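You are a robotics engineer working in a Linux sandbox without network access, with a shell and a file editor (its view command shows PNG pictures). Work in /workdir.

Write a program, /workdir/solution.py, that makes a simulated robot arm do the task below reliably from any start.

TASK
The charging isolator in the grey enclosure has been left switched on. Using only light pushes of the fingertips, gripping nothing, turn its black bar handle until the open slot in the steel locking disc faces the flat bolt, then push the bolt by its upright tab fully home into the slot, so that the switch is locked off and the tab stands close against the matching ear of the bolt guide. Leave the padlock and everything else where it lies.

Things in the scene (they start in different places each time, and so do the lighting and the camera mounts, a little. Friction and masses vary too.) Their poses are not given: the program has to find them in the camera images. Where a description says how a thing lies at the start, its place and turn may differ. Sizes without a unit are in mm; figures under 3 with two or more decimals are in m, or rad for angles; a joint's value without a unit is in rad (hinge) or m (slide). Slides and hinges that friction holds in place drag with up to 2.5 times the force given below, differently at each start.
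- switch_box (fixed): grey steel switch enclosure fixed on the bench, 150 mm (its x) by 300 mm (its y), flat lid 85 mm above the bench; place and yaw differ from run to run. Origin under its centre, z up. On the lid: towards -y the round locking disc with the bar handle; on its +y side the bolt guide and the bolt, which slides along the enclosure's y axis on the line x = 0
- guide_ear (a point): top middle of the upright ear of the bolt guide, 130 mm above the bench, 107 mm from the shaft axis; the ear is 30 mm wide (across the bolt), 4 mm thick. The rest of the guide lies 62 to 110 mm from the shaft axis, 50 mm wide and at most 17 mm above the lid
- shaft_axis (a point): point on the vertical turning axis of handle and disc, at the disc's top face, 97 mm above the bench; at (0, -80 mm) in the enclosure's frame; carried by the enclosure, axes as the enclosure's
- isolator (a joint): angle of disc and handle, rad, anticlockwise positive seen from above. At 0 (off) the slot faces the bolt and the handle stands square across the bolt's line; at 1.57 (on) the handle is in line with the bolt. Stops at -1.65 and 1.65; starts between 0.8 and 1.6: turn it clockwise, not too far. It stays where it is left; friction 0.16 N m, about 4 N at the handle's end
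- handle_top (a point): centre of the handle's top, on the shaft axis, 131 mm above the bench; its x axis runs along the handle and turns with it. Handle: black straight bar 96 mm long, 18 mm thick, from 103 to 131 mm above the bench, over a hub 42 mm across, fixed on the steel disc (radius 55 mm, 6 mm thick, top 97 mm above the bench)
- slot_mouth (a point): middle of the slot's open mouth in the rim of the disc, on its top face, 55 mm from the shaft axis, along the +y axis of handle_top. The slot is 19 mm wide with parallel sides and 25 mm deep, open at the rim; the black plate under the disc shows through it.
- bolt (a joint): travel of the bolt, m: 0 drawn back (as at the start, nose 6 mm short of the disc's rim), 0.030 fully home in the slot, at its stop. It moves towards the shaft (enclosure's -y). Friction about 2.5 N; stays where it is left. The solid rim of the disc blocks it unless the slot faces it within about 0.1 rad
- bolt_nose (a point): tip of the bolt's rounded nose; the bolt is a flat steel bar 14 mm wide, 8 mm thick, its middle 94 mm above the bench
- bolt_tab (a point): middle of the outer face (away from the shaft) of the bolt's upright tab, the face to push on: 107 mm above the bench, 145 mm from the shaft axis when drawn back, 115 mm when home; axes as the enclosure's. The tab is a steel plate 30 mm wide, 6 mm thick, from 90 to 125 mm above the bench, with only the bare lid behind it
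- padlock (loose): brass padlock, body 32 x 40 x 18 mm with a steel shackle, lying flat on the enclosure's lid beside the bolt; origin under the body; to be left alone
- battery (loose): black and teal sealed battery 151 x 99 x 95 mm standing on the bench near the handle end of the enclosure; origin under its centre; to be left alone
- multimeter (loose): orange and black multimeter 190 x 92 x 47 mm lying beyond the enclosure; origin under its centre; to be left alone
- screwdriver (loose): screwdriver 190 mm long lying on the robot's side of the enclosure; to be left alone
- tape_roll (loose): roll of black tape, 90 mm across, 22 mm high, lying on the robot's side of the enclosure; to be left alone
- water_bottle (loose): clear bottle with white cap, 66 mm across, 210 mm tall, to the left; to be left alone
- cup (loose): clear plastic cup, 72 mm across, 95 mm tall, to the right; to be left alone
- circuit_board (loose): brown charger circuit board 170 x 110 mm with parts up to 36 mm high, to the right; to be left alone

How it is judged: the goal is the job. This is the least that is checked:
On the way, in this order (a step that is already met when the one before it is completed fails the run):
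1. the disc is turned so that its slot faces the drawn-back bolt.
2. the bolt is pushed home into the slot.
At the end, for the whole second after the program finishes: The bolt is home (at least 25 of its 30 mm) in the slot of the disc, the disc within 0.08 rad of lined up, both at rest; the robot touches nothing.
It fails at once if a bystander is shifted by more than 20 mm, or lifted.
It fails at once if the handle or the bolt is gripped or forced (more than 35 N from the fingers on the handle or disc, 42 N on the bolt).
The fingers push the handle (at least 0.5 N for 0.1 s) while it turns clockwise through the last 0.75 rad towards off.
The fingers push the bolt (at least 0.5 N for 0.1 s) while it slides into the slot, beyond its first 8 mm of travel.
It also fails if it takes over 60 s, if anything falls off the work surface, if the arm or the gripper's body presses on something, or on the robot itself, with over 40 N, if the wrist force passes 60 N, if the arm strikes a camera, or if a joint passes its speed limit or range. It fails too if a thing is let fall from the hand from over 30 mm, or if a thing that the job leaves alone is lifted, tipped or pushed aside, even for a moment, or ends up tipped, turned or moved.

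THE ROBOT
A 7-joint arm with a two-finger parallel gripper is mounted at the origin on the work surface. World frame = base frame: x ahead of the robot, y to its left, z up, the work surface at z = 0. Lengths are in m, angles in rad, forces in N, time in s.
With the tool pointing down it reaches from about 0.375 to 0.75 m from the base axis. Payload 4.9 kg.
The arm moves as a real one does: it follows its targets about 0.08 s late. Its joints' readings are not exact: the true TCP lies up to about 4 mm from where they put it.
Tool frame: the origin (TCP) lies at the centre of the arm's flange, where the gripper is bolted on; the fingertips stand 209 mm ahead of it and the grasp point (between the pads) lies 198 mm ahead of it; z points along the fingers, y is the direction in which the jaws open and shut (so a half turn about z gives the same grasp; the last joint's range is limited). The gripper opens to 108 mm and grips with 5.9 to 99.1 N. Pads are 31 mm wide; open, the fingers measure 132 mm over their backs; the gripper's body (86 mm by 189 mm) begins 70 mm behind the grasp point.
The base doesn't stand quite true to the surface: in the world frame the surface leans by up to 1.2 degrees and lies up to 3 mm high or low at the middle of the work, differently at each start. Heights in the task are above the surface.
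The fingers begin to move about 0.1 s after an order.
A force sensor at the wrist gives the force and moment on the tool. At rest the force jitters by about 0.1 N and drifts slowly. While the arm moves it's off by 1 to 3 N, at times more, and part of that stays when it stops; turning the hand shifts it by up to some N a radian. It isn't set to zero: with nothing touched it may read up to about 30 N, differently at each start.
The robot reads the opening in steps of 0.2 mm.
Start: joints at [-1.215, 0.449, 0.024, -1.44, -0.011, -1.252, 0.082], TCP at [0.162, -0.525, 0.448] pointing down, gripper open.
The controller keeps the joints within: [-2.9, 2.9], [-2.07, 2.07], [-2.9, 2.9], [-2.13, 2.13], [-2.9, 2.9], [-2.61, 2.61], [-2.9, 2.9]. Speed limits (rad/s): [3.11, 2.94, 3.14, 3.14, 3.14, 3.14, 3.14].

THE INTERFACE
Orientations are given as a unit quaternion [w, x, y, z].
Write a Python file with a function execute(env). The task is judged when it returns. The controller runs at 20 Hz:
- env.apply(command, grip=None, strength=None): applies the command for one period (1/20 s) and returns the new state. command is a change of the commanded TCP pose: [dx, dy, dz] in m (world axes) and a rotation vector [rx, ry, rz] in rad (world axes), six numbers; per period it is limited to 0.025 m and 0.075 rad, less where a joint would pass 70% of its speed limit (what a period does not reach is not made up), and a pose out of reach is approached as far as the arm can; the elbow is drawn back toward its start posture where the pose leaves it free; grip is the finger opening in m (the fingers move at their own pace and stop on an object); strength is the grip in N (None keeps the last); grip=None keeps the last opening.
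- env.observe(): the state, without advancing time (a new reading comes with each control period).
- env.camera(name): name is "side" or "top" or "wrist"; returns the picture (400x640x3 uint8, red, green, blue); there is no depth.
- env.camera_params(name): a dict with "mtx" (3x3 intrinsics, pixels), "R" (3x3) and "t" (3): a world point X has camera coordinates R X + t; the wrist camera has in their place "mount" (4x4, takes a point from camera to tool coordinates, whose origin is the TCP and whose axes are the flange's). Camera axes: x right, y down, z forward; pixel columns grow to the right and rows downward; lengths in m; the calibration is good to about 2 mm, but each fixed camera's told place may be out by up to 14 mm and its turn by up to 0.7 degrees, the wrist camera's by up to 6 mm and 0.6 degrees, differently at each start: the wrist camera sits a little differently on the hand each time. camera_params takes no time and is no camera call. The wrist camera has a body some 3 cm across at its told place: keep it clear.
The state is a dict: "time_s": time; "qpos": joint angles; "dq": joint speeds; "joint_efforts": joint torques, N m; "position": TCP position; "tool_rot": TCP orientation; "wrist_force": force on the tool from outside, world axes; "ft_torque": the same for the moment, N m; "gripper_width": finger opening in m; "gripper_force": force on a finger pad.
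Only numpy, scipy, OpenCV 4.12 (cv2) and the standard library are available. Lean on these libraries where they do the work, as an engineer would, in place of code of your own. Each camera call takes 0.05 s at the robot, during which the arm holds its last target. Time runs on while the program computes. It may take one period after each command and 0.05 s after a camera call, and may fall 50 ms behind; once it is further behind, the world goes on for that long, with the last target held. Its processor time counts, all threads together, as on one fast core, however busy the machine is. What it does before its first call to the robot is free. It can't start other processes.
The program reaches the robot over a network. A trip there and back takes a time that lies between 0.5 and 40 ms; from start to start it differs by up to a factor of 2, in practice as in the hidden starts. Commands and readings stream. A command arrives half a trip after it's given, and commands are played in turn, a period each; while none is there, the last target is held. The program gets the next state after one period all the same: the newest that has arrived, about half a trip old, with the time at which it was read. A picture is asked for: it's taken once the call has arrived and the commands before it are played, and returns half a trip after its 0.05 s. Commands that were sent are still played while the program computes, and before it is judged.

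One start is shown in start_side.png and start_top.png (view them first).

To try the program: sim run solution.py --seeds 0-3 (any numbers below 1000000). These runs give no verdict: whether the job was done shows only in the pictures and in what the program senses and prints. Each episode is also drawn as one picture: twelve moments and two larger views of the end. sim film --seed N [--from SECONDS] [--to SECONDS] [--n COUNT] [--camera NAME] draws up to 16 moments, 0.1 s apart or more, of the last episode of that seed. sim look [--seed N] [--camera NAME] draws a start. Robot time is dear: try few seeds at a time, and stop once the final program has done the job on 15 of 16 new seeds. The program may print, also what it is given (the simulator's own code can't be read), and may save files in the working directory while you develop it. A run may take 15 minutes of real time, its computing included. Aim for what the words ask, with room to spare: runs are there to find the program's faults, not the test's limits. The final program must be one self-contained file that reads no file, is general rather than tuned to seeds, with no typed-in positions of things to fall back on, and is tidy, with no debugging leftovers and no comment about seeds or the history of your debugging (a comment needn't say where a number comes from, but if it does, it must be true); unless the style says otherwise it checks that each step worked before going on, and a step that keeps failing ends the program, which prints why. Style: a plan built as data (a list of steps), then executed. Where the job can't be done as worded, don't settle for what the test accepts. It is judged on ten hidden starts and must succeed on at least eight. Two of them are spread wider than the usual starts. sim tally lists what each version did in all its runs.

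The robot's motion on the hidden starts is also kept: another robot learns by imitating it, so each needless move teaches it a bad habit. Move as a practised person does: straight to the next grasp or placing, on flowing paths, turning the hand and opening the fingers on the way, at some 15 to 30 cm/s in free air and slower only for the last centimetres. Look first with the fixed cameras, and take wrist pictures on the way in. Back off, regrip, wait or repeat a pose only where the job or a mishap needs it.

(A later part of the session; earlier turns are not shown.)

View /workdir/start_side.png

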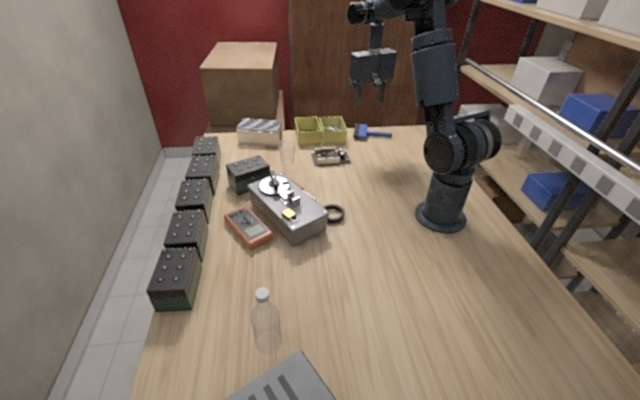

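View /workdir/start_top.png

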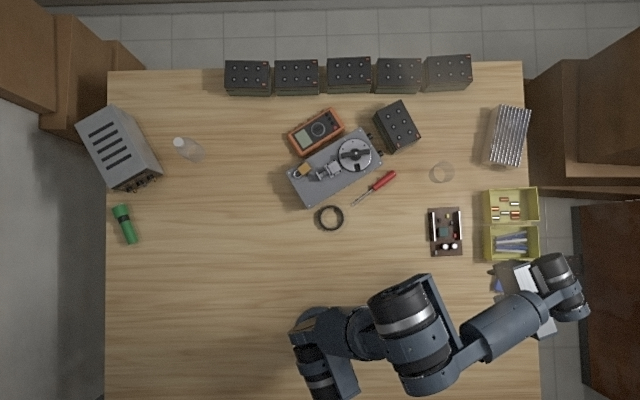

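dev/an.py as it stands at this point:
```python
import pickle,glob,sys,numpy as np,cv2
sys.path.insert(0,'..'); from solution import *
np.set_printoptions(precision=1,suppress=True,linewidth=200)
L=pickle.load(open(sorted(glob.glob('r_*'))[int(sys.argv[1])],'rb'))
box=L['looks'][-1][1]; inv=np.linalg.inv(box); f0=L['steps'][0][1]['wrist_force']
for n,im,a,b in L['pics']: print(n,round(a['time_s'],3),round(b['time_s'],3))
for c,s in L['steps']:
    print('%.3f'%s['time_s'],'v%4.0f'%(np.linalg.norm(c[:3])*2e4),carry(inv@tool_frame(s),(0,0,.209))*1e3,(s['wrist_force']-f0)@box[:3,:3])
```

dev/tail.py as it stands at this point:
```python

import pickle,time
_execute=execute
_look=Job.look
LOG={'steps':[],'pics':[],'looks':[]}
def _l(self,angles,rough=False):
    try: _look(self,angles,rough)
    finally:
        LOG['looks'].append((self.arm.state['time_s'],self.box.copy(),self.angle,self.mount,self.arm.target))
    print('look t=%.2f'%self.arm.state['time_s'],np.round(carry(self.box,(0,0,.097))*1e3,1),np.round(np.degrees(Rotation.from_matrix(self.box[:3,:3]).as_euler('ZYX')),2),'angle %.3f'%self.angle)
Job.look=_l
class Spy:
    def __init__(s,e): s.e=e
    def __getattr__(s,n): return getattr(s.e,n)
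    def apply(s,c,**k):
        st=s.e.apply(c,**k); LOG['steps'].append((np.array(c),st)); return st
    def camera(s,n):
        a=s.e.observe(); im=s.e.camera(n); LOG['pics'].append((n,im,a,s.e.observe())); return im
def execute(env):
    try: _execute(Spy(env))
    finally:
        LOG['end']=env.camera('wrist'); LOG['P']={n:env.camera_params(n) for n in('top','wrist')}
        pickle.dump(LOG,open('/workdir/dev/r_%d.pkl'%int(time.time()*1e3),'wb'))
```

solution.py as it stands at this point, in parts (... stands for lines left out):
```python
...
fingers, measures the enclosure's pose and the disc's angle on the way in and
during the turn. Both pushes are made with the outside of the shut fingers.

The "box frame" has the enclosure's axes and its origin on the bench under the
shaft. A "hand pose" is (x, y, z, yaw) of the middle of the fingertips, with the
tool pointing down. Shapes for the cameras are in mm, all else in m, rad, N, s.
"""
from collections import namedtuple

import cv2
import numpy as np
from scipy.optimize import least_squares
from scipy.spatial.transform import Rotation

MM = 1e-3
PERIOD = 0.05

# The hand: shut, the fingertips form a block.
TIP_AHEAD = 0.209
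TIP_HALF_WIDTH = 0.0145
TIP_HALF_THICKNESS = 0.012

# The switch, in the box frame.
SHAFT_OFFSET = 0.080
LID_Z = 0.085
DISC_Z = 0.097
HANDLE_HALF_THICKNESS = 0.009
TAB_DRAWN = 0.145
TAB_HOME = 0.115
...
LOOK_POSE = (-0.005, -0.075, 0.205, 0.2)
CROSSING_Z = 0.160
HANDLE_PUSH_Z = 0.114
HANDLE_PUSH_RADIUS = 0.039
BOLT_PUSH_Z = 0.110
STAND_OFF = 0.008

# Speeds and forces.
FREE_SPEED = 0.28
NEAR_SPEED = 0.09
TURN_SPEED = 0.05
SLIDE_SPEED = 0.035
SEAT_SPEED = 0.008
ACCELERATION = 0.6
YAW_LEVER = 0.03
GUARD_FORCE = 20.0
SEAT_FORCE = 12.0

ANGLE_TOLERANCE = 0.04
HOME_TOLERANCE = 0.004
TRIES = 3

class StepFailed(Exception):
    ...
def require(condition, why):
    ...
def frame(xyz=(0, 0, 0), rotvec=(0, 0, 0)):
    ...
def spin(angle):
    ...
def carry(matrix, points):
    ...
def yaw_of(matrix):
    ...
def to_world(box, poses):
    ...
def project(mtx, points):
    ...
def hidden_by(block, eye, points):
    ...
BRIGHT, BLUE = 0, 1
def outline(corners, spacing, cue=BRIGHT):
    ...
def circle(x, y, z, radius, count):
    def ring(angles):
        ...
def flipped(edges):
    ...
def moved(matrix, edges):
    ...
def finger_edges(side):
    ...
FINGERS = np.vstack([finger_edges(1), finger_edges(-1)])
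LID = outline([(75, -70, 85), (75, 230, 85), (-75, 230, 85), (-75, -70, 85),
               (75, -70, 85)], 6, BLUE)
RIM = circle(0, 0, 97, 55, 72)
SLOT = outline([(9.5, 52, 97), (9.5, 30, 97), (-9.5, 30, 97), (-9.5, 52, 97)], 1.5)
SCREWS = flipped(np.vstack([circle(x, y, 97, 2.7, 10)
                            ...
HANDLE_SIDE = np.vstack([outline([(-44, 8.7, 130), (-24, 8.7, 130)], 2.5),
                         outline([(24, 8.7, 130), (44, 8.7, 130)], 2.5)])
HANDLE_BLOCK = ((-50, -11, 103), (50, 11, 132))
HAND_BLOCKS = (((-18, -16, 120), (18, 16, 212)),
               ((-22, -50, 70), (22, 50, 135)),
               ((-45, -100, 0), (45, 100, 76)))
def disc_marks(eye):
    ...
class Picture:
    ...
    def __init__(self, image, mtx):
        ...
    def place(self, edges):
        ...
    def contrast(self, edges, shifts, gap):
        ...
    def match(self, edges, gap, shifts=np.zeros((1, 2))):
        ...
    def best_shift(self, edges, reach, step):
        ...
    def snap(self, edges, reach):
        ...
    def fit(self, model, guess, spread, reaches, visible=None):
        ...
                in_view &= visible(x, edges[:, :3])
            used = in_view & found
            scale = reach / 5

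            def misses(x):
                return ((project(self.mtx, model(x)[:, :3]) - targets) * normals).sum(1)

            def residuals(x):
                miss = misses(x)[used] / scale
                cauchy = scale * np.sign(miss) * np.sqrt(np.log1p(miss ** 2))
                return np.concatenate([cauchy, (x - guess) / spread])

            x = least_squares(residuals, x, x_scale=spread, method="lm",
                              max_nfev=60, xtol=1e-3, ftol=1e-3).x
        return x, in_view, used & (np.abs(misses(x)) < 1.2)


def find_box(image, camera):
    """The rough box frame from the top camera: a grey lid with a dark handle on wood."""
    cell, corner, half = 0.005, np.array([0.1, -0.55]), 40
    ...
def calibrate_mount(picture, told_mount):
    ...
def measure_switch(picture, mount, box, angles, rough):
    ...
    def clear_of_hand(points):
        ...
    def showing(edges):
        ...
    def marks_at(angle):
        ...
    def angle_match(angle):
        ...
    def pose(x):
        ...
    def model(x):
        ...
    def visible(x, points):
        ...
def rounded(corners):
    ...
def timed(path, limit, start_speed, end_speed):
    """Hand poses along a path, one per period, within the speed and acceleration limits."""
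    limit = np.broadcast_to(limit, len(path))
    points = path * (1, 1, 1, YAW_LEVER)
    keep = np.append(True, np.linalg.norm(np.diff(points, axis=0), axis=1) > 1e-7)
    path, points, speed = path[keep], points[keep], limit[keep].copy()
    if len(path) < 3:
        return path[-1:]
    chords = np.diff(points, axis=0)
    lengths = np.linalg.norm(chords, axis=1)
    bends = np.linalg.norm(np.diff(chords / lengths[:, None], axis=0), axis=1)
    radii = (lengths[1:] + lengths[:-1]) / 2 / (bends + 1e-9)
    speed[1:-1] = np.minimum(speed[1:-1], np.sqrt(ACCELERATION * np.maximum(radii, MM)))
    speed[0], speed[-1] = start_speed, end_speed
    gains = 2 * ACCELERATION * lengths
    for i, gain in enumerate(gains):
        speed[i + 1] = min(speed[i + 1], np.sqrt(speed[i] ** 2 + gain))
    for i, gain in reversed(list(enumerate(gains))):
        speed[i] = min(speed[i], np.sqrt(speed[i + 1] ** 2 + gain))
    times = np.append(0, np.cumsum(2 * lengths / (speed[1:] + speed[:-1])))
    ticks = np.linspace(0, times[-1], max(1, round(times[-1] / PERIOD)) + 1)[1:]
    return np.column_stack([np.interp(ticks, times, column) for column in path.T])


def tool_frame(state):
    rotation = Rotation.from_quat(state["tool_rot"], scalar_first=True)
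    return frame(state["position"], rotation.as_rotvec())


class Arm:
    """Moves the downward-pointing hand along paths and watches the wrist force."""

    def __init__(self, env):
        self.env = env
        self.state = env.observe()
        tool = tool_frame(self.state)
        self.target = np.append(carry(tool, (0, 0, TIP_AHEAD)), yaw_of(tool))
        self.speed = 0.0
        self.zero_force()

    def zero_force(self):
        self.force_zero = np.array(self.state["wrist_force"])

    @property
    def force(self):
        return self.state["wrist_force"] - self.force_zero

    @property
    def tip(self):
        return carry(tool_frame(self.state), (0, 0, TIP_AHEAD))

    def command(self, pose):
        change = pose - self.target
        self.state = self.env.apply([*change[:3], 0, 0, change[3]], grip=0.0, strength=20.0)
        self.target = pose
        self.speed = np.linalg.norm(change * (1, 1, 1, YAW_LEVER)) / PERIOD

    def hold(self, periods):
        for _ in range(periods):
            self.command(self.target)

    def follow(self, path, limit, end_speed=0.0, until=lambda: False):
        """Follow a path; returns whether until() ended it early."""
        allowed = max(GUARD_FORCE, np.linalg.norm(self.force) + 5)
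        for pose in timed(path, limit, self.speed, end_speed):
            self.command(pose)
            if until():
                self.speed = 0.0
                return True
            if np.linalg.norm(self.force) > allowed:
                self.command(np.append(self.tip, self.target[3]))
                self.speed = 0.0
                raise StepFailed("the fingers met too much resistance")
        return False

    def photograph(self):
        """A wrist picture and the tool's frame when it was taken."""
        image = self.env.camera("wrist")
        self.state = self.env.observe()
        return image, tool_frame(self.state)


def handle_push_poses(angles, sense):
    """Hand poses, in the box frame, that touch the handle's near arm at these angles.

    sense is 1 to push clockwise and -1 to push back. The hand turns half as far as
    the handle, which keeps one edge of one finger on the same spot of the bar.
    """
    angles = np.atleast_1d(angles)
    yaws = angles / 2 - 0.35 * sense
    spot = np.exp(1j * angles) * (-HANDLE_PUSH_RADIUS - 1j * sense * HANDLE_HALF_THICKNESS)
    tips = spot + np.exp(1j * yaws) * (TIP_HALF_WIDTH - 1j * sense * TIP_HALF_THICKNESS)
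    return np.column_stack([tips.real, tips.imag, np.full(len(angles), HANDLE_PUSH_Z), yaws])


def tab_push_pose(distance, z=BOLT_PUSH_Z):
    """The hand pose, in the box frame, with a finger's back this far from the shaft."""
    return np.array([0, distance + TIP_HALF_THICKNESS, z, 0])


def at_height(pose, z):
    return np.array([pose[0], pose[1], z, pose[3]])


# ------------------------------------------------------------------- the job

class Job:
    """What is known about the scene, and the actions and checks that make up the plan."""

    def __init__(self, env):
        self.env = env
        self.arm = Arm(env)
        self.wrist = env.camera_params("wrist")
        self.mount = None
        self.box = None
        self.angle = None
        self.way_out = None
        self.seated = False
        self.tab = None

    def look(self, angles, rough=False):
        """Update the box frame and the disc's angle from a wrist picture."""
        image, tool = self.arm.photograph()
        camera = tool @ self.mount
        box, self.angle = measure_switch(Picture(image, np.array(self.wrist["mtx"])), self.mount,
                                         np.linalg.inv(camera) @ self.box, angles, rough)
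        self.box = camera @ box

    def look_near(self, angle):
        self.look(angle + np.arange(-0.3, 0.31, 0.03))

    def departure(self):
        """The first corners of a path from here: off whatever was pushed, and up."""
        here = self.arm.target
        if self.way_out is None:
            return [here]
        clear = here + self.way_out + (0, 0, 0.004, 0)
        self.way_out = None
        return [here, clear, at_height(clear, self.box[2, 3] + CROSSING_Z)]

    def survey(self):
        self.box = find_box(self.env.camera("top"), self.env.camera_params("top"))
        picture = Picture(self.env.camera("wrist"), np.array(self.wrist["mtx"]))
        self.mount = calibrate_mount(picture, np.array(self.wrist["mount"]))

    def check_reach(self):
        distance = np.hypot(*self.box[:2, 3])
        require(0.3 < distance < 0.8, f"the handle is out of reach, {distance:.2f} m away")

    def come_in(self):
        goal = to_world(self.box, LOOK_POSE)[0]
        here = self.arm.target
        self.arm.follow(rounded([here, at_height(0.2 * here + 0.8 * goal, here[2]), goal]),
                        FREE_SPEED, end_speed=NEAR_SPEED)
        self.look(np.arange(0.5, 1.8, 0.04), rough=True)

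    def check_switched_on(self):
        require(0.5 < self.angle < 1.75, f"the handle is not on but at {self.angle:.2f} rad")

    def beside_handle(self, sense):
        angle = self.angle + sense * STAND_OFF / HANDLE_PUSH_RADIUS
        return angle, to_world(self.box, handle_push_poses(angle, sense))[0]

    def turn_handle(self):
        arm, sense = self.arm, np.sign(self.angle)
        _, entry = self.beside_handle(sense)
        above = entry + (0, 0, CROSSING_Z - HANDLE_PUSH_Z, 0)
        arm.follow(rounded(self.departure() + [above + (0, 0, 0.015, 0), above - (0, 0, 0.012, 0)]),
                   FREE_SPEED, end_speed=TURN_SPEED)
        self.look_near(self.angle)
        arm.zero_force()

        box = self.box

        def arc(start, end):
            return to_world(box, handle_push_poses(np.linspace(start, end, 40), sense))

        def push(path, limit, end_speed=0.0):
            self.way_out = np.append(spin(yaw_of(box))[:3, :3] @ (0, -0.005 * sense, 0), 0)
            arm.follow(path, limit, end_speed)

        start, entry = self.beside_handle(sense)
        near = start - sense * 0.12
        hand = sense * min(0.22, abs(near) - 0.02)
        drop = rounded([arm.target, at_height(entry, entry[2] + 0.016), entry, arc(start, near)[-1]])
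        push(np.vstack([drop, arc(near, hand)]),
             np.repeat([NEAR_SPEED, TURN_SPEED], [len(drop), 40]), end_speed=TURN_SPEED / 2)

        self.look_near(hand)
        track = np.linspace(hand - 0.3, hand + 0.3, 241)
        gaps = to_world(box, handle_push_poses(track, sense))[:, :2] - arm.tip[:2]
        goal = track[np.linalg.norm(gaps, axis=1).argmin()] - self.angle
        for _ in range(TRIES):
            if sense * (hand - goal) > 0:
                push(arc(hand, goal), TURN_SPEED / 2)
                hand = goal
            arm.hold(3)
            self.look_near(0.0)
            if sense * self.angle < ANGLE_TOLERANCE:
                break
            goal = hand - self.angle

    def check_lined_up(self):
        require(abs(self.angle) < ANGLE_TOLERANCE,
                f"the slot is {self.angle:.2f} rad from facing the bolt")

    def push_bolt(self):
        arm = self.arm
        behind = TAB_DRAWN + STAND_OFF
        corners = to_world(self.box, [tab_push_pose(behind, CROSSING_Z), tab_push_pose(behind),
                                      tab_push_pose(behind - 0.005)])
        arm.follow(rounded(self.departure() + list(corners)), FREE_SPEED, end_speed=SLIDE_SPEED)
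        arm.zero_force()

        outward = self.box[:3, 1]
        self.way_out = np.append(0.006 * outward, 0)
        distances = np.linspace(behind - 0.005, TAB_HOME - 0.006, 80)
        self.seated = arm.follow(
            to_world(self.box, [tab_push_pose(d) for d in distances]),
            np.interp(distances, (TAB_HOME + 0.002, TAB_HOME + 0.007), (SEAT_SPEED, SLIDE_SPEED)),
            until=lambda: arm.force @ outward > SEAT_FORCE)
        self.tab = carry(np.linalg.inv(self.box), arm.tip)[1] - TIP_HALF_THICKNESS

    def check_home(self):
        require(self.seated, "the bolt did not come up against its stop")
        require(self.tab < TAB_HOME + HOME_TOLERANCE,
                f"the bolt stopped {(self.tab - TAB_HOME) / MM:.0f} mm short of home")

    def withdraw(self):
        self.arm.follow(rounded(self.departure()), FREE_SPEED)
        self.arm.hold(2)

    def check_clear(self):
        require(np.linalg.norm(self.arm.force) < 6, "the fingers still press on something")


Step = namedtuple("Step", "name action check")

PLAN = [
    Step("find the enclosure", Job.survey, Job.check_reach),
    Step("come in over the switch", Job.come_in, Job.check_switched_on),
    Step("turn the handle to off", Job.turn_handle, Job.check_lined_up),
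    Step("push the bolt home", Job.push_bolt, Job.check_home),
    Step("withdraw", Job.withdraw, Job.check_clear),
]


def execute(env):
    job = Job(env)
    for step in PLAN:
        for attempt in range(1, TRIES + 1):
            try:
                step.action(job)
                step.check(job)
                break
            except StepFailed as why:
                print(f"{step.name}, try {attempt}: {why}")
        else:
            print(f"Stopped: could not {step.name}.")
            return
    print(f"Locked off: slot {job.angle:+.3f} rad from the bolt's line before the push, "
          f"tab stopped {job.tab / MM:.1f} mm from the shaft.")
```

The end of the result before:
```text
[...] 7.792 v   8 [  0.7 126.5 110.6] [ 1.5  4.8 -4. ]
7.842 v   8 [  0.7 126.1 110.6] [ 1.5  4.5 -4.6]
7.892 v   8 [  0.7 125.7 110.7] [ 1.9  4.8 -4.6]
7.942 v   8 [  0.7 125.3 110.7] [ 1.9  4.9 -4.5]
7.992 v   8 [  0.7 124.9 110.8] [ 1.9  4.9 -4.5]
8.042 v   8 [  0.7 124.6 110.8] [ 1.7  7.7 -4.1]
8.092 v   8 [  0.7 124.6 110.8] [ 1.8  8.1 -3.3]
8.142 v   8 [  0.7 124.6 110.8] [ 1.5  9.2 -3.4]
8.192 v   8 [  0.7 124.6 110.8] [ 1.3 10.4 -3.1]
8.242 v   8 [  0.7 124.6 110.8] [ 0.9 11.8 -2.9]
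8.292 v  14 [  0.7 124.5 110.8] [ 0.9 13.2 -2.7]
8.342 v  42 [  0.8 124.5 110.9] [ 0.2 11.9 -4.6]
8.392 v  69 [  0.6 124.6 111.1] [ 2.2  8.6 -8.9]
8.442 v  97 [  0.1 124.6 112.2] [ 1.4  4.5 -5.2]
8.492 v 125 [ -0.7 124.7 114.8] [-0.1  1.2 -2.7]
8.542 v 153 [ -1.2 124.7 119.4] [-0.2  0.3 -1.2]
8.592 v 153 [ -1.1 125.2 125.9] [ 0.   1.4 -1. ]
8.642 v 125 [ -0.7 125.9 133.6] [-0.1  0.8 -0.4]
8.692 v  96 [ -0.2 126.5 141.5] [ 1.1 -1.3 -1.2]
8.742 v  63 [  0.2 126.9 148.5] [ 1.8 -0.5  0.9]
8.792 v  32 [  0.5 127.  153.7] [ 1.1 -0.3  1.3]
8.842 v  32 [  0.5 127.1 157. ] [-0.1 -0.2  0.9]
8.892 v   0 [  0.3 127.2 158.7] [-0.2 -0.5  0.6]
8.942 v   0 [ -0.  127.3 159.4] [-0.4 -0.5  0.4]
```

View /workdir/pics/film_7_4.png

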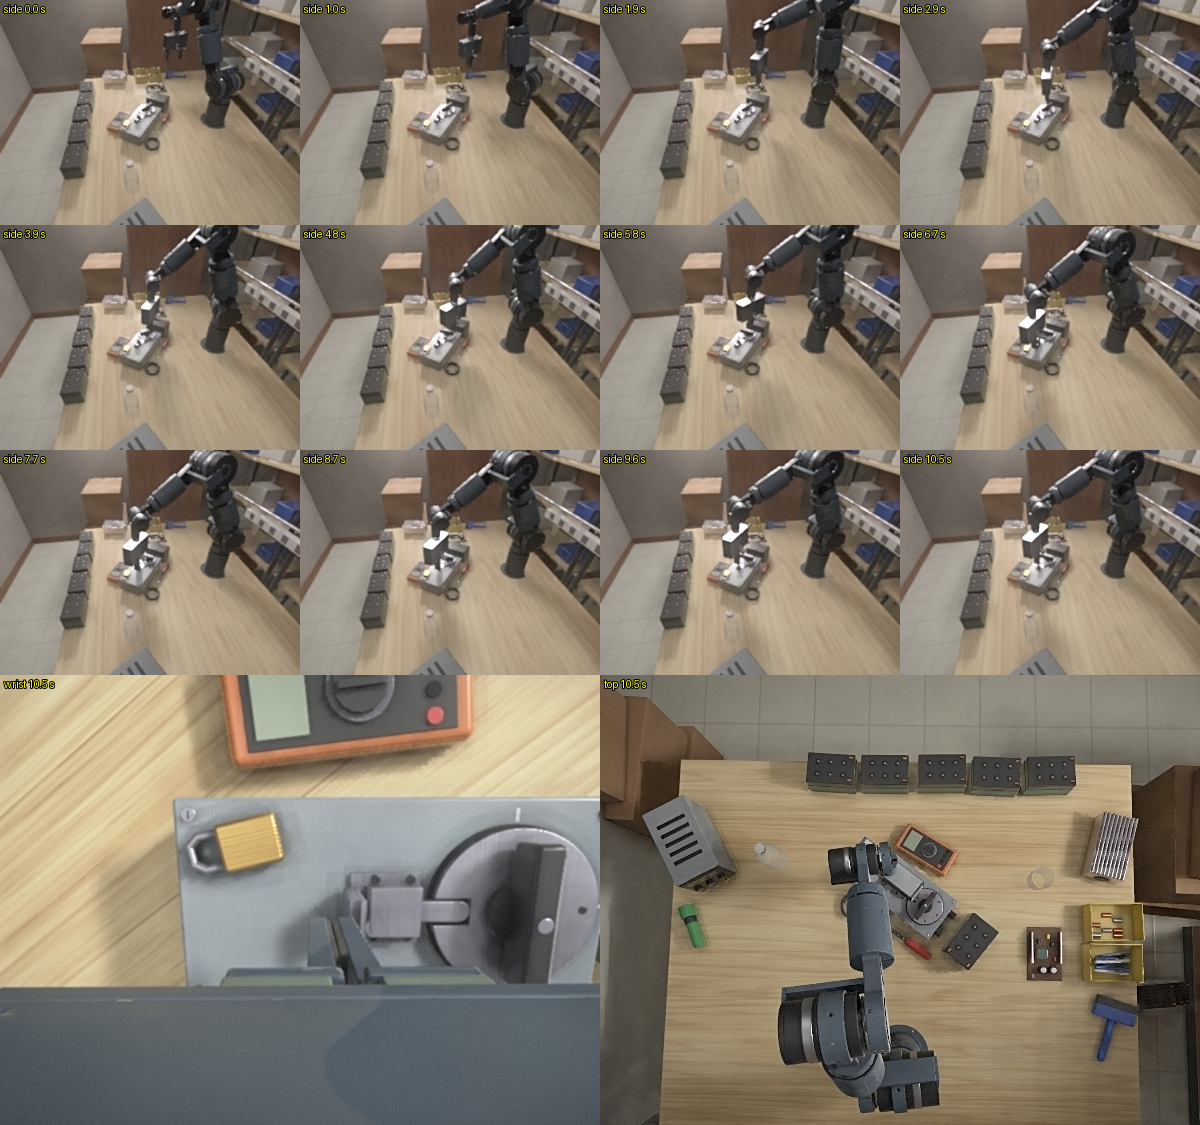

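```bash
cd /workdir; python3 - <<'E'
s=open('solution.py').read()
def rep(a,b):
    global s
    assert s.count(a)==1,a
    s=s.replace(a,b)
def between(a,b,new):
    global s
    i=s.index(a); j=s.index(b,i) if b else len(s)
    s=s[:i]+new+s[j:]
rep("from scipy.optimize","from scipy.interpolate import CubicHermiteSpline\nfrom scipy.optimize")
rep("PERIOD = 0.05\n","PERIOD = 0.05\nPICTURE_TIME = 0.05\n")
rep("NEAR_SPEED = 0.09\nTURN_SPEED = 0.05\nSLIDE_SPEED = 0.035\nSEAT_SPEED = 0.008","LOOK_SPEED = 0.10\nTURN_SPEED = 0.05\nSLIDE_SPEED = 0.04\nSEAT_SPEED = 0.012")
rep("YAW_LEVER = 0.03\n","YAW_LEVER = 0.03  # a radian of yaw counts as this much travel\nEASE_GAIN = 0.15  # share of the remaining turn made per period\n")
rep("""            def residuals(x):
                miss = misses(x)[used] / scale
                cauchy = scale * np.sign(miss) * np.sqrt(np.log1p(miss ** 2))
                return np.concatenate([cauchy, (x - guess) / spread])

            x = least_squares(residuals, x, x_scale=spread, method="lm",
                              max_nfev=60, xtol=1e-3, ftol=1e-3).x
""","""            def residuals(change):
                trial = x + change * spread
                miss = misses(trial)[used] / scale
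                cauchy = scale * np.sign(miss) * np.sqrt(np.log1p(miss ** 2))
                return np.concatenate([cauchy, (trial - guess) / spread])

            x = x + spread * least_squares(residuals, np.zeros(len(x)), method="lm",
                                           max_nfev=60, xtol=1e-3, ftol=1e-3).x
""")
rep("""    return np.column_stack([np.interp(ticks, times, column) for column in path.T])""",
"""    distances = np.append(0, np.cumsum(lengths))
    reached = CubicHermiteSpline(times, distances, speed)(ticks)
    return np.column_stack([np.interp(reached, distances, column) for column in path.T])""")
between("class Arm:",None,'''class Arm:
    """Moves the downward-pointing hand, fingers shut, and watches the wrist force."""

    def __init__(self, env):
        self.env = env
        self.state = env.observe()
        self.target = np.append(self.tip, yaw_of(self.tool))
        self.speed = 0.0
        self.readings = deque([self.state["wrist_force"]], maxlen=6)
        self.zero_force()

    @property
    def tool(self):
        return tool_frame(self.state)

    @property
    def tip(self):
        return carry(self.tool, (0, 0, TIP_AHEAD))

    @property
    def force(self):
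        return self.state["wrist_force"] - self.force_zero

    def zero_force(self):
        self.force_zero = np.mean(self.readings, axis=0)

    def command(self, pose):
        change = pose - self.target
        self.state = self.env.apply([*change[:3], 0, 0, change[3]], grip=0.0, strength=20.0)
        self.readings.append(self.state["wrist_force"])
        self.target = pose
        self.speed = np.linalg.norm(change * (1, 1, 1, YAW_LEVER)) / PERIOD

    def hold(self, periods):
        for _ in range(periods):
            self.command(self.target)

    def play(self, poses, until=lambda: False):
        """Command one pose per period; returns whether until() ended it early."""
        allowed = max(GUARD_FORCE, np.linalg.norm(self.force) + 5)
        for pose in poses:
            self.command(pose)
            if until():
                self.speed = 0.0
                return True
            if np.linalg.norm(self.force) > allowed:
                self.command(np.append(self.tip, self.target[3]))
                self.hold(3)
                raise StepFailed("the fingers met too much resistance")
        return False

    def follow(self, path, limit, end_speed=0.0, until=lambda: False):
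        return self.play(timed(path, limit, self.speed, end_speed), until)

    def photograph(self):
        """A wrist picture and the tool's frame at the start of its exposure."""
        before = self.env.observe()
        image = self.env.camera("wrist")
        self.state = self.env.observe()
        elapsed = self.state["time_s"] - before["time_s"]
        share = 1 - PICTURE_TIME / max(elapsed, PICTURE_TIME)
        motion = np.linalg.inv(tool_frame(before)) @ self.tool
        turn = Rotation.from_matrix(motion[:3, :3]).as_rotvec()
        return image, tool_frame(before) @ frame(share * motion[:3, 3], share * turn)


def handle_push_poses(angles, sense):
    """Hand poses, in the box frame, that touch the handle's -x arm at these angles.

    sense is 1 to push clockwise and -1 to push back. The hand turns half as far as
    the handle, and only one edge of one finger touches, always on the same spot.
    """
    angles = np.atleast_1d(angles)
    yaws = angles / 2 - 0.35 * sense
    spot = np.exp(1j * angles) * (-HANDLE_PUSH_RADIUS - 1j * sense * HANDLE_HALF_THICKNESS)
    tips = spot + np.exp(1j * yaws) * (TIP_HALF_WIDTH - 1j * sense * TIP_HALF_THICKNESS)
    return np.column_stack([tips.real, tips.imag, np.full(len(angles), HANDLE_PUSH_Z), yaws])


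def touching_angle(box, tool, sense):
    """The angle at which the handle would lie against the pushing edge of the finger."""
    edge = (-TIP_HALF_WIDTH, -sense * TIP_HALF_THICKNESS, TIP_AHEAD)
    x, y, _ = carry(np.linalg.inv(box) @ tool, edge)
    return np.arctan2(-y, -x) - sense * np.arcsin(HANDLE_HALF_THICKNESS / np.hypot(x, y))


def tab_push_pose(distance, z=BOLT_PUSH_Z):
    """The hand pose, in the box frame, with a finger's back this far from the shaft."""
    return np.array([0, distance + TIP_HALF_THICKNESS, z, 0])


def at_height(pose, z):
    return np.array([pose[0], pose[1], z, pose[3]])


# ------------------------------------------------------------------- the job

class Job:
    """What is known about the scene, and the actions and checks that make up the plan."""

    def __init__(self, env):
        self.env = env
        self.arm = Arm(env)
        wrist = env.camera_params("wrist")
        self.mtx, self.told_mount = np.array(wrist["mtx"]), np.array(wrist["mount"])
        self.mount = None    # calibrated mount of the wrist camera
        self.box = None      # box frame in the world
        self.angle = None    # angle of the disc when last seen
        self.way_out = None  # direction away from what the fingers are pushing
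        self.seated = False  # whether the bolt came up against a stop
        self.tab = None      # distance from the shaft at which the tab stopped

    def look(self, angles, rough=False):
        """Measure box frame and disc angle; returns the tool's frame for the picture."""
        image, tool = self.arm.photograph()
        camera = tool @ self.mount
        box, self.angle = measure_switch(Picture(image, self.mtx), self.mount,
                                         np.linalg.inv(camera) @ self.box, angles, rough)
        self.box = camera @ box
        return tool

    def departure(self):
        """The first corners of a path from here: off whatever was pushed, then up."""
        here = self.arm.target
        if self.way_out is None:
            return [here]
        away = np.append(self.way_out, 0)
        self.way_out = None
        released = here + away * (MM + max(0, (self.arm.tip - here[:3]) @ away[:3]))
        clear = released + 0.005 * away + (0, 0, 0.003, 0)
        return [here, released, clear, at_height(clear, self.box[2, 3] + CROSSING_Z)]

    def survey(self):
        self.box = find_box(self.env.camera("top"), self.env.camera_params("top"))
        self.mount = calibrate_mount(Picture(self.env.camera("wrist"), self.mtx), self.told_mount)

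    def check_reach(self):
        distance = np.hypot(*self.box[:2, 3])
        require(0.3 < distance < 0.8, f"the handle is out of reach, {distance:.2f} m away")

    def come_in(self):
        here, goal = self.arm.target, to_world(self.box, LOOK_POSE)[0]
        self.arm.follow(rounded([here, at_height(0.2 * here + 0.8 * goal, here[2]), goal]),
                        FREE_SPEED, end_speed=LOOK_SPEED)
        self.look(np.arange(0.5, 1.8, 0.04), rough=True)

    def check_switched_on(self):
        require(0.5 < self.angle < 1.75, f"the handle is not on but at {self.angle:.2f} rad")

    def turn_handle(self):
        if abs(self.angle) < ANGLE_TOLERANCE:
            return
        arm, box, sense = self.arm, self.box, np.sign(self.angle)

        def poses(angles):
            return to_world(box, handle_push_poses(angles, sense))

        def easing(hand, goal):
            """Push on, ever slower, until the measured finger (the arm gives) is at goal."""
            for _ in range(60):
                remaining = touching_angle(box, arm.tool, sense) - goal
                if sense * remaining < 0.015:
                    return
                hand -= EASE_GAIN * remaining
                yield poses(hand)[0]

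        # Come down beside the bar and sweep most of the way in one stroke.
        entry = self.angle + sense * STAND_OFF / HANDLE_PUSH_RADIUS
        level = entry - sense * 0.12
        nearly = sense * min(0.2, abs(level) - 0.02)
        beside, sweep = poses(entry)[0], poses(np.linspace(level, nearly, 40))
        above = at_height(beside, box[2, 3] + CROSSING_Z)
        descent = rounded(self.departure() + [above, beside, sweep[0]])
        self.way_out = -sense * box[:3, 1]
        arm.follow(np.vstack([descent, sweep]),
                   np.repeat([FREE_SPEED, TURN_SPEED], [len(descent), len(sweep)]),
                   end_speed=TURN_SPEED / 2)

        # See how far is left, push that far, and look again.
        tool = self.look(nearly + np.arange(-0.3, 0.4, 0.03))
        for _ in range(TRIES):
            if sense * self.angle < ANGLE_TOLERANCE:
                break
            hand = 2 * (arm.target[3] - poses(0.0)[0, 3])
            arm.play(easing(hand, touching_angle(box, tool, sense) - self.angle))
            arm.hold(2)
            tool = self.look(np.arange(-0.3, 0.31, 0.03))

    def check_lined_up(self):
        require(abs(self.angle) < ANGLE_TOLERANCE,
                f"the slot is {self.angle:.2f} rad from facing the bolt")

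    def look_from_above(self):
        corners = self.departure()
        goal = to_world(self.box, LOOK_POSE)[0]
        self.arm.follow(rounded(corners + [at_height(corners[-1], goal[2]), goal]), FREE_SPEED)
        self.arm.hold(2)
        self.look(np.arange(-0.6, 1.8, 0.04), rough=True)

    def push_bolt(self):
        arm, outward = self.arm, self.box[:3, 1]
        behind = TAB_DRAWN + STAND_OFF
        distances = np.linspace(behind - 0.004, TAB_HOME - 0.012, 80)
        stroke = to_world(self.box, [tab_push_pose(distance) for distance in distances])
        above, beside = to_world(self.box, [tab_push_pose(behind, CROSSING_Z),
                                            tab_push_pose(behind)])
        approach = rounded(self.departure() + [above, beside, stroke[0]])
        self.way_out = outward
        arm.follow(approach, FREE_SPEED, end_speed=SLIDE_SPEED)
        arm.zero_force()
        limits = np.interp(distances, (TAB_HOME, TAB_HOME + 0.005), (SEAT_SPEED, SLIDE_SPEED))
        self.seated = arm.follow(stroke, limits, until=lambda: arm.force @ outward > SEAT_FORCE)
        self.tab = carry(np.linalg.inv(self.box), arm.tip)[1] - TIP_HALF_THICKNESS

    def check_home(self):
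        require(self.seated, "the bolt did not come up against its stop")
        require(self.tab < TAB_HOME + HOME_TOLERANCE,
                f"the bolt stopped {(self.tab - TAB_HOME) / MM:.0f} mm short of home")

    def withdraw(self):
        if self.way_out is not None:
            self.arm.follow(rounded(self.departure()), FREE_SPEED)
        self.arm.hold(2)

    def check_clear(self):
        require(np.linalg.norm(self.arm.force) < 6, "the fingers still press on something")


Step = namedtuple("Step", "name action check before_retry", defaults=[None])

PLAN = [
    Step("find the enclosure", Job.survey, Job.check_reach),
    Step("come in over the switch", Job.come_in, Job.check_switched_on),
    Step("turn the handle to off", Job.turn_handle, Job.check_lined_up, Job.look_from_above),
    Step("push the bolt home", Job.push_bolt, Job.check_home),
    Step("withdraw", Job.withdraw, Job.check_clear),
]


def perform(step, job):
    """Try a step until its check passes; returns whether it did."""
    for attempt in range(1, TRIES + 1):
        try:
            if attempt > 1 and step.before_retry:
                step.before_retry(job)
            step.action(job)
            step.check(job)
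            return True
        except StepFailed as why:
            print(f"{step.name}, try {attempt}: {why}")
    return False


def execute(env):
    job = Job(env)
    for step in PLAN:
        if not perform(step, job):
            print(f"Stopped: could not {step.name}.")
            job.withdraw()
            return
    print(f"Locked off: slot {job.angle:+.3f} rad from the bolt's line before the push, "
          f"tab stopped {job.tab / MM:.1f} mm from the shaft.")
''')
rep("from collections import namedtuple","from collections import deque, namedtuple")
rep("""        def easing(hand, goal):
            \"\"\"Push on, ever slower, until the measured finger (the arm gives) is at goal.\"\"\"
""","""        def easing(goal):
            \"\"\"Push on, ever slower, until the measured finger (the arm gives) is at goal.\"\"\"
            nonlocal hand
""")
rep("            hand = 2 * (arm.target[3] - poses(0.0)[0, 3])\n","")
rep("easing(hand, touching","easing(touching")
s=s.replace("nearly","hand")
open('solution.py','w').write(s)
t=open('dev/tail.py').read()
t=t.replace("try: _look(self,angles,rough)","try: tool=_look(self,angles,rough)").replace("'angle %.3f'%self.angle)","'angle %.3f'%self.angle,'touch %.3f'%touching_angle(self.box,tool,1)); return tool")
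open('dev/tail.py','w').write(t)
E
cat solution.py dev/tail.py > dev/dbg.py; sim run dev/dbg.py --seeds 7-10; cd dev; python3 an.py -1 | awk 'NR<14||NR>44'
```

```text
seed 7: ran (10.32 s)
  peaks (forces smoothed over 0.04 s; joint_speed as a share of its limit): {'wrist_N': 14.68, 'joint_speed': 0.18}
  printed:
    look t=2.82 [525.9  74.   98.8] [-4.34  0.07  0.06] angle 1.042 touch 1.137
    look t=4.35 [526.7  74.5 100.5] [-4.47  0.21  0.13] angle 0.334 touch 0.349
    look t=5.13 [526.9  74.4 100.4] [-4.45  0.36  0.21] angle 0.015 touch 0.027
    Locked off: slot +0.015 rad from the bolt's line before the push, tab stopped 113.3 mm from the shaft.
seed 8: ran (11.08 s)
  peaks (forces smoothed over 0.04 s; joint_speed as a share of its limit): {'wrist_N': 16.25, 'joint_speed': 0.17}
  printed:
    look t=2.92 [553.6  78.1  96.4] [17.1   0.08 -0.12] angle 1.502 touch 1.049
    look t=5.01 [553.4  77.6  98.8] [16.97  0.25 -0.08] angle 0.356 touch 0.350
    look t=5.84 [553.6  77.4  98.6] [17.17  0.41 -0.04] angle -0.002 touch -0.015
    Locked off: slot -0.002 rad from the bolt's line before the push, tab stopped 114.0 mm from the shaft.
seed 9: ran (10.68 s)
  peaks (forces smoothed over 0.04 s; joint_speed as a share of its limit): {'wrist_N': 18.35, 'joint_speed': 0.16}
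  printed:
    look t=2.73 [617.2 -99.5  94.5] [ 1.092e+01  1.000e-02 -1.600e-01] angle 1.380 touch 1.262
    look t=4.61 [ 616.4 -100.6   96.3] [10.85  0.14 -0.14] angle 0.353 touch 0.356
    look t=5.44 [ 616.6 -100.8   96.1] [10.89  0.27 -0.1 ] angle 0.000 touch -0.006
    Locked off: slot +0.000 rad from the bolt's line before the push, tab stopped 113.7 mm from the shaft.
seed 10: ran (9.72 s)
  peaks (forces smoothed over 0.04 s; joint_speed as a share of its limit): {'wrist_N': 16.61, 'joint_speed': 0.18}
  printed:
    look t=1.98 [ 504.2 -208.1   96.6] [-35.23   0.11   0.09] angle 1.210 touch 1.008
    look t=3.70 [ 504.4 -209.    97.8] [-34.81   0.25   0.11] angle 0.327 touch 0.345
    look t=4.43 [ 504.6 -209.1   97.1] [-35.11   0.38   0.14] angle 0.035 touch 0.033
    Locked off: slot +0.035 rad from the bolt's line before the push, tab stopped 113.8 mm from the shaft.
seed 7 drawn, picture: /workdir/pics/film_11_7.png
seed 8 drawn, picture: /workdir/pics/film_11_8.png
seed 9 drawn, picture: /workdir/pics/film_11_9.png
seed 10 drawn, picture: /workdir/pics/film_11_10.png
4 run
top 0.0 0.067
wrist 0.067 0.15
wrist 2.85 2.925
wrist 4.925 5.008
wrist 5.758 5.842
0.200 v  15 [-552.6 -460.4  232.2] [0. 0. 0.]
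0.250 v  45 [-552.6 -460.4  232.2] [-0.1 -0.3 -0. ]
0.300 v  75 [-552.2 -459.9  232.1] [-1.  -0.1  0.1]
0.350 v 105 [-550.8 -458.7  231.8] [-0.9 -1.3 -0.2]
0.400 v 135 [-547.9 -456.4  231.6] [-0.2 -0.4 -0.3]
0.450 v 165 [-543.5 -453.3  231.6] [-1.6  1.6  0.6]
0.500 v 195 [-537.6 -449.3  231.9] [-0.7 -1.1  0. ]
0.550 v 224 [-530.4 -444.6  232.2] [-0.4  0.9 -1.4]
2.150 v 280 [-171.5 -194.   226.4] [ 1.9 -1.6 -0.4]
2.200 v 280 [-160.1 -186.   225.6] [ 1.4 -0.8  0.5]
2.250 v 280 [-148.6 -178.   224.8] [ 3.5  0.8 -0.5]
2.300 v 280 [-137.2 -170.   223.9] [ 2.3 -0.9  1. ]
2.350 v 280 [-125.8 -162.1  222.9] [ 3.7 -0.8  0.6]
2.400 v 280 [-114.3 -154.1  221.9] [ 3.7  0.9 -0.6]
2.450 v 280 [-102.9 -146.1  220.7] [ 2.5 -0.4 -1.3]
2.500 v 280 [ -91.5 -138.1  219.4] [ 2.6 -1.1 -1.2]
2.550 v 279 [ -80.1 -130.2  218. ] [ 1.4 -0.3 -0.7]
2.600 v 265 [ -68.7 -122.2  216.5] [ 2.  -0.3 -2. ]
2.650 v 235 [ -57.4 -114.3  214.8] [ 2.2  0.1 -2.3]
2.700 v 205 [ -46.7 -106.7  212.9] [ 2.6  0.4 -0.5]
2.750 v 175 [-37.  -99.7 210.8] [-0.1  1.8 -1.4]
2.800 v 145 [-28.6 -93.6 208.8] [ 3.2 -0.7 -0.1]
2.850 v 115 [-21.7 -88.8 207. ] [ 1.8 -1.2 -0.5]
2.975 v 128 [-11.  -81.4 203.3] [ 2.9  1.4 -0.6]
3.025 v 157 [-10.5 -81.2 202.5] [-0.1 -0.4  0.8]
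3.075 v 186 [ -8.4 -80.3 200.6] [-1.  -3.4  1.4]
3.125 v 215 [ -4.3 -77.5 196.8] [-0.7 -2.1  1. ]
3.175 v 244 [  0.8 -73.1 191.1] [1.3 0.6 0.6]
3.225 v 264 [  6.6 -67.5 183.9] [1.6 0.  0.2]
3.275 v 242 [ 12.9 -61.2 175.2] [ 2.4  1.7 -1. ]
3.325 v 213 [ 19.2 -54.7 165.4] [2.8 0.9 0.9]
3.375 v 184 [ 24.7 -49.  155.3] [ 3.7  1.3 -1.3]
3.425 v 154 [ 28.7 -44.5 145.5] [2.3 2.2 1. ]
3.475 v 125 [ 31.1 -41.5 136.4] [ 1.   1.7 -0.4]
3.525 v  96 [ 32.2 -40.2 128.6] [ 2.1  2.3 -2.1]
3.575 v  66 [ 32.3 -40.2 122.2] [ 2.2  1.7 -0.3]
3.625 v  50 [ 31.8 -41.2 117.5] [ 2.1  0.9 -0. ]
3.675 v  56 [ 30.5 -42.1 114.4] [ 3.4  0.8 -0.3]
3.725 v  48 [ 28.7 -43.1 112.8] [2.3 0.4 0.8]
3.775 v  47 [ 26.5 -44.3 112.2] [ 2.2 -0.5  0.3]
3.825 v  47 [ 24.4 -45.5 112.3] [ 9.2  2.2 -3. ]
3.875 v  47 [ 23.9 -46.  112.8] [10.3 -0.8 -6.2]
3.925 v  47 [ 22.4 -46.6 113. ] [11.1 -1.  -7.4]
3.975 v  47 [ 20.1 -47.3 113.1] [ 9.8  0.8 -7. ]
4.025 v  47 [ 17.7 -47.8 113.1] [ 9.2  0.9 -5. ]
4.075 v  47 [ 15.3 -48.2 113.1] [ 8.5  0.3 -4.8]
4.125 v  47 [ 13.  -48.5 113.1] [ 9.3 -1.1 -5.8]
4.175 v  47 [ 10.7 -48.7 113.1] [ 9.2 -1.5 -5.3]
4.225 v  47 [  8.3 -48.8 113.1] [ 8.4 -1.4 -4.8]
4.275 v  47 [  5.9 -48.7 113.1] [ 8.8 -2.  -6. ]
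4.325 v  47 [  3.6 -48.5 113.2] [ 9.5 -2.5 -5. ]
4.375 v  47 [  1.3 -48.2 113.2] [ 8.3 -1.6 -5.2]
4.425 v  47 [ -1.  -47.8 113.2] [ 8.6 -3.3 -4.9]
4.475 v  47 [ -3.3 -47.3 113.2] [ 7.  -3.9 -4.1]
4.525 v  46 [ -5.6 -46.7 113.2] [ 7.6 -3.5 -4.9]
4.575 v  46 [ -7.8 -45.9 113.2] [ 8.3 -4.4 -3.7]
4.625 v  46 [-10.  -45.  113.2] [ 8.  -4.9 -3.6]
4.675 v  46 [-12.1 -44.  113.2] [ 8.1 -4.  -3. ]
4.725 v  46 [-14.1 -42.9 113.2] [ 6.8 -5.2 -4.8]
4.775 v  46 [-16.1 -41.7 113.2] [ 7.4 -5.2 -4.2]
4.825 v  46 [-18.1 -40.4 113.2] [ 7.  -5.6 -2.2]
4.875 v  46 [-19.9 -39.  113.2] [ 7.1 -5.9 -2.2]
4.925 v  36 [-21.7 -37.4 113.2] [ 5.4 -5.5 -2.4]
5.058 v  36 [-24.7 -34.2 113.3] [ 4.4 -5.7 -3.8]
5.108 v  33 [-25.1 -33.6 113.2] [ 2.7 -7.  -2. ]
5.158 v  31 [-26.  -32.7 113.1] [ 3.8 -7.8  0.7]
5.208 v  27 [-26.8 -31.8 113.2] [ 3.4 -7.3 -0. ]
5.258 v  23 [-27.7 -30.7 113.2] [ 3.7 -6.4 -1.9]
5.308 v  19 [-28.5 -29.5 113.2] [ 2.8 -6.5 -1.3]
5.358 v  15 [-29.1 -28.4 113.2] [ 2.  -7.5 -1. ]
5.408 v  11 [-29.6 -27.4 113.2] [ 2.3 -7.4 -0.6]
5.458 v   8 [-30.  -26.7 113.2] [ 2.3 -7.1 -0.1]
5.508 v   6 [-30.3 -26.1 113.2] [ 2.1 -7.  -0.1]
5.558 v   4 [-30.5 -25.7 113.2] [ 1.7 -6.9  0. ]
5.608 v   3 [-30.6 -25.5 113.2] [ 1.9 -7.3 -0.4]
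5.658 v   2 [-30.7 -25.3 113.2] [ 1.5 -7.1 -1.1]
5.708 v   0 [-30.8 -25.2 113.3] [ 1.9 -7.  -1.7]
5.758 v   0 [-30.8 -25.1 113.3] [ 2.  -6.9 -2. ]
5.892 v  15 [-30.9 -25.  113.3] [ 2.3 -6.9 -2.5]
5.942 v  44 [-30.9 -25.  113.3] [ 2.6 -6.6 -2.5]
5.992 v  47 [-30.9 -25.2 113.3] [ 2.7 -3.6 -2.1]
6.042 v  42 [-30.9 -25.8 113.4] [ 0.7  0.2 -0.4]
6.092 v  71 [-31.1 -27.3 113.9] [ 0.6 -0.5 -0.3]
6.142 v 100 [-31.2 -29.  114.9] [ 1.1 -0.6 -1. ]
6.192 v 121 [-31.6 -30.5 117.1] [ 1.4  0.5 -0.8]
6.242 v 116 [-31.8 -31.5 121.3] [ 0.7 -0.  -0.2]
6.292 v 117 [-31.6 -31.6 127.2] [ 1.1 -0.8 -0.8]
6.342 v 131 [-31.1 -30.6 133.5] [ 3.2 -0.2  0.3]
6.392 v 155 [-30.3 -27.6 139.3] [ 1.2 -0.9 -0. ]
6.442 v 184 [-29.4 -22.9 144.4] [ 0.5 -1.8  0.7]
6.492 v 213 [-28.4 -16.2 148.7] [ 1.3 -1.7  1.3]
6.542 v 242 [-27.   -7.6 152.4] [ 1.1 -2.  -0.6]
6.592 v 269 [-25.4   3.  155.4] [ 3.2 -1.1  0.2]
6.642 v 276 [-23.5  15.1 157.7] [1.6 0.7 1.1]
6.692 v 276 [-21.4  28.4 159.4] [ 2.8 -0.1 -1.7]
6.742 v 276 [-19.2  42.3 160.5] [2.9 0.9 0.9]
6.792 v 276 [-17.   56.4 161.1] [1.2 1.2 0.4]
6.842 v 276 [-14.9  70.3 161.4] [-0.4 -0.8 -0.7]
6.892 v 275 [-12.7  84.  161.4] [ 0.  -0.1  1.9]
6.942 v 265 [-10.5  97.7 160.7] [0.7 1.  2.9]
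6.992 v 237 [ -8.6 111.1 159.2] [ 3.1 -0.2  1.5]
7.042 v 208 [ -6.8 124.1 157. ] [2.6 1.8 0.8]
7.092 v 179 [ -5.  135.8 154. ] [1.9 1.9 0. ]
7.142 v 151 [ -3.5 145.8 150.2] [2.7 1.8 1.6]
7.192 v 131 [ -2.2 153.4 145.6] [1.1 1.5 0.2]
7.242 v 122 [ -0.9 158.9 140.7] [ 1.4  0.4 -0.4]
7.292 v 123 [ -0.1 162.5 135.3] [ 3.1  0.2 -1.2]
7.342 v 112 [  0.2 164.8 129.3] [ 2.1  0.8 -1.4]
7.392 v  83 [  0.1 165.6 123.2] [ 0.3  0.7 -1.7]
7.442 v  54 [ -0.2 165.  117.4] [ 0.5  0.9 -1.1]
7.492 v  39 [ -0.5 163.5 113. ] [1.5 0.7 1.2]
7.542 v  40 [ -0.7 161.8 110.4] [ 2.3  0.  -0. ]
7.592 v  40 [ -0.7 160.1 109.6] [1.8 0.2 0.1]
7.642 v  40 [ -0.4 158.2 109.7] [ 1.5  0.7 -0.3]
7.692 v  40 [ -0.2 156.3 109.9] [ 1.5 -0.2  0.1]
7.742 v  40 [ -0.1 155.2 110.1] [ 1.1  6.  -2. ]
7.792 v  40 [ -0.1 153.9 110.1] [ 1.6  6.7 -3.1]
7.842 v  40 [ -0.1 152.2 110.1] [ 0.8  6.9 -3. ]
7.892 v  40 [ -0.1 150.3 110.1] [ 1.3  6.1 -3.7]
7.942 v  40 [ -0.1 148.3 110.1] [ 0.8  5.5 -4. ]
7.992 v  40 [ -0.1 146.2 110.1] [ 1.6  6.  -3.2]
8.042 v  40 [ -0.1 144.2 110.1] [ 1.5  6.3 -4.1]
8.092 v  40 [ -0.1 142.3 110.1] [ 1.5  6.6 -3.9]
8.142 v  40 [ -0.1 140.3 110.1] [ 0.7  6.3 -4.1]
8.192 v  40 [ -0.1 138.3 110.2] [ 0.3  5.5 -4.1]
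8.242 v  39 [ -0.1 136.3 110.2] [ 1.1  5.9 -4.2]
8.292 v  31 [ -0.1 134.4 110.2] [ 1.7  5.6 -4.2]
8.342 v  24 [ -0.1 132.4 110.2] [ 2.2  5.7 -4.6]
8.392 v  18 [ -0.1 130.8 110.3] [ 1.6  5.7 -4.9]
8.442 v  14 [ -0.1 129.5 110.3] [ 2.1  5.9 -4.7]
8.492 v  12 [ -0.1 128.5 110.3] [ 2.4  6.2 -4.8]
8.542 v  12 [ -0.1 127.8 110.4] [ 2.7  6.2 -4.3]
8.592 v  12 [ -0.1 127.2 110.4] [ 3.   5.9 -4.2]
8.642 v  12 [ -0.2 126.7 110.5] [ 2.9  5.9 -4. ]
8.692 v  12 [ -0.2 126.2 110.5] [ 3.   5.7 -4.2]
8.742 v  12 [ -0.2 126.1 110.6] [ 2.7  9.2 -4.6]
8.792 v  12 [ -0.2 126.  110.6] [ 2.6 10.7 -4.3]
8.842 v  12 [ -0.1 126.  110.6] [ 2.4 12.5 -3.8]
8.892 v  12 [ -0.1 126.  110.6] [ 2.1 14.3 -2.9]
8.942 v  15 [ -0.1 126.  110.6] [ 1.7 16.3 -2.4]
8.992 v  46 [ -0.1 126.  110.6] [ 1.5 16.5 -2.3]
9.042 v  55 [ -0.1 126.1 110.6] [ 1.9  8.8 -4.2]
9.092 v  34 [ -0.1 126.2 110.7] [ 1.9  2.4 -1.6]
9.142 v  60 [ -0.2 126.4 111.3] [ 1.9 -0.8  0.4]
9.192 v  91 [ -0.4 127.3 112.1] [ 1.6  0.4 -1.4]
9.242 v 122 [ -0.7 128.2 114.4] [ 1.2  0.9 -1.1]
9.292 v 153 [ -0.9 129.1 118.5] [ 2.1  0.  -0.6]
9.342 v 167 [ -0.9 130.  124.7] [ 2.   0.2 -1.5]
9.392 v 139 [ -0.7 130.5 132.5] [ 2.7 -0.6 -0.6]
9.442 v 108 [ -0.3 130.7 141. ] [ 2.  -0.2 -2.2]
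9.492 v  77 [  0.2 130.9 148.7] [1.2 2.  0.3]
9.542 v  46 [  0.5 131.  154.8] [1.1 1.  1.3]
9.592 v  15 [  0.5 131.3 158.8] [2.  0.9 1.9]
9.642 v   0 [  0.4 131.4 160.9] [ 1.4 -0.1  0.8]
9.692 v   0 [  0.1 131.5 161.4] [1.7 0.1 0. ]
```

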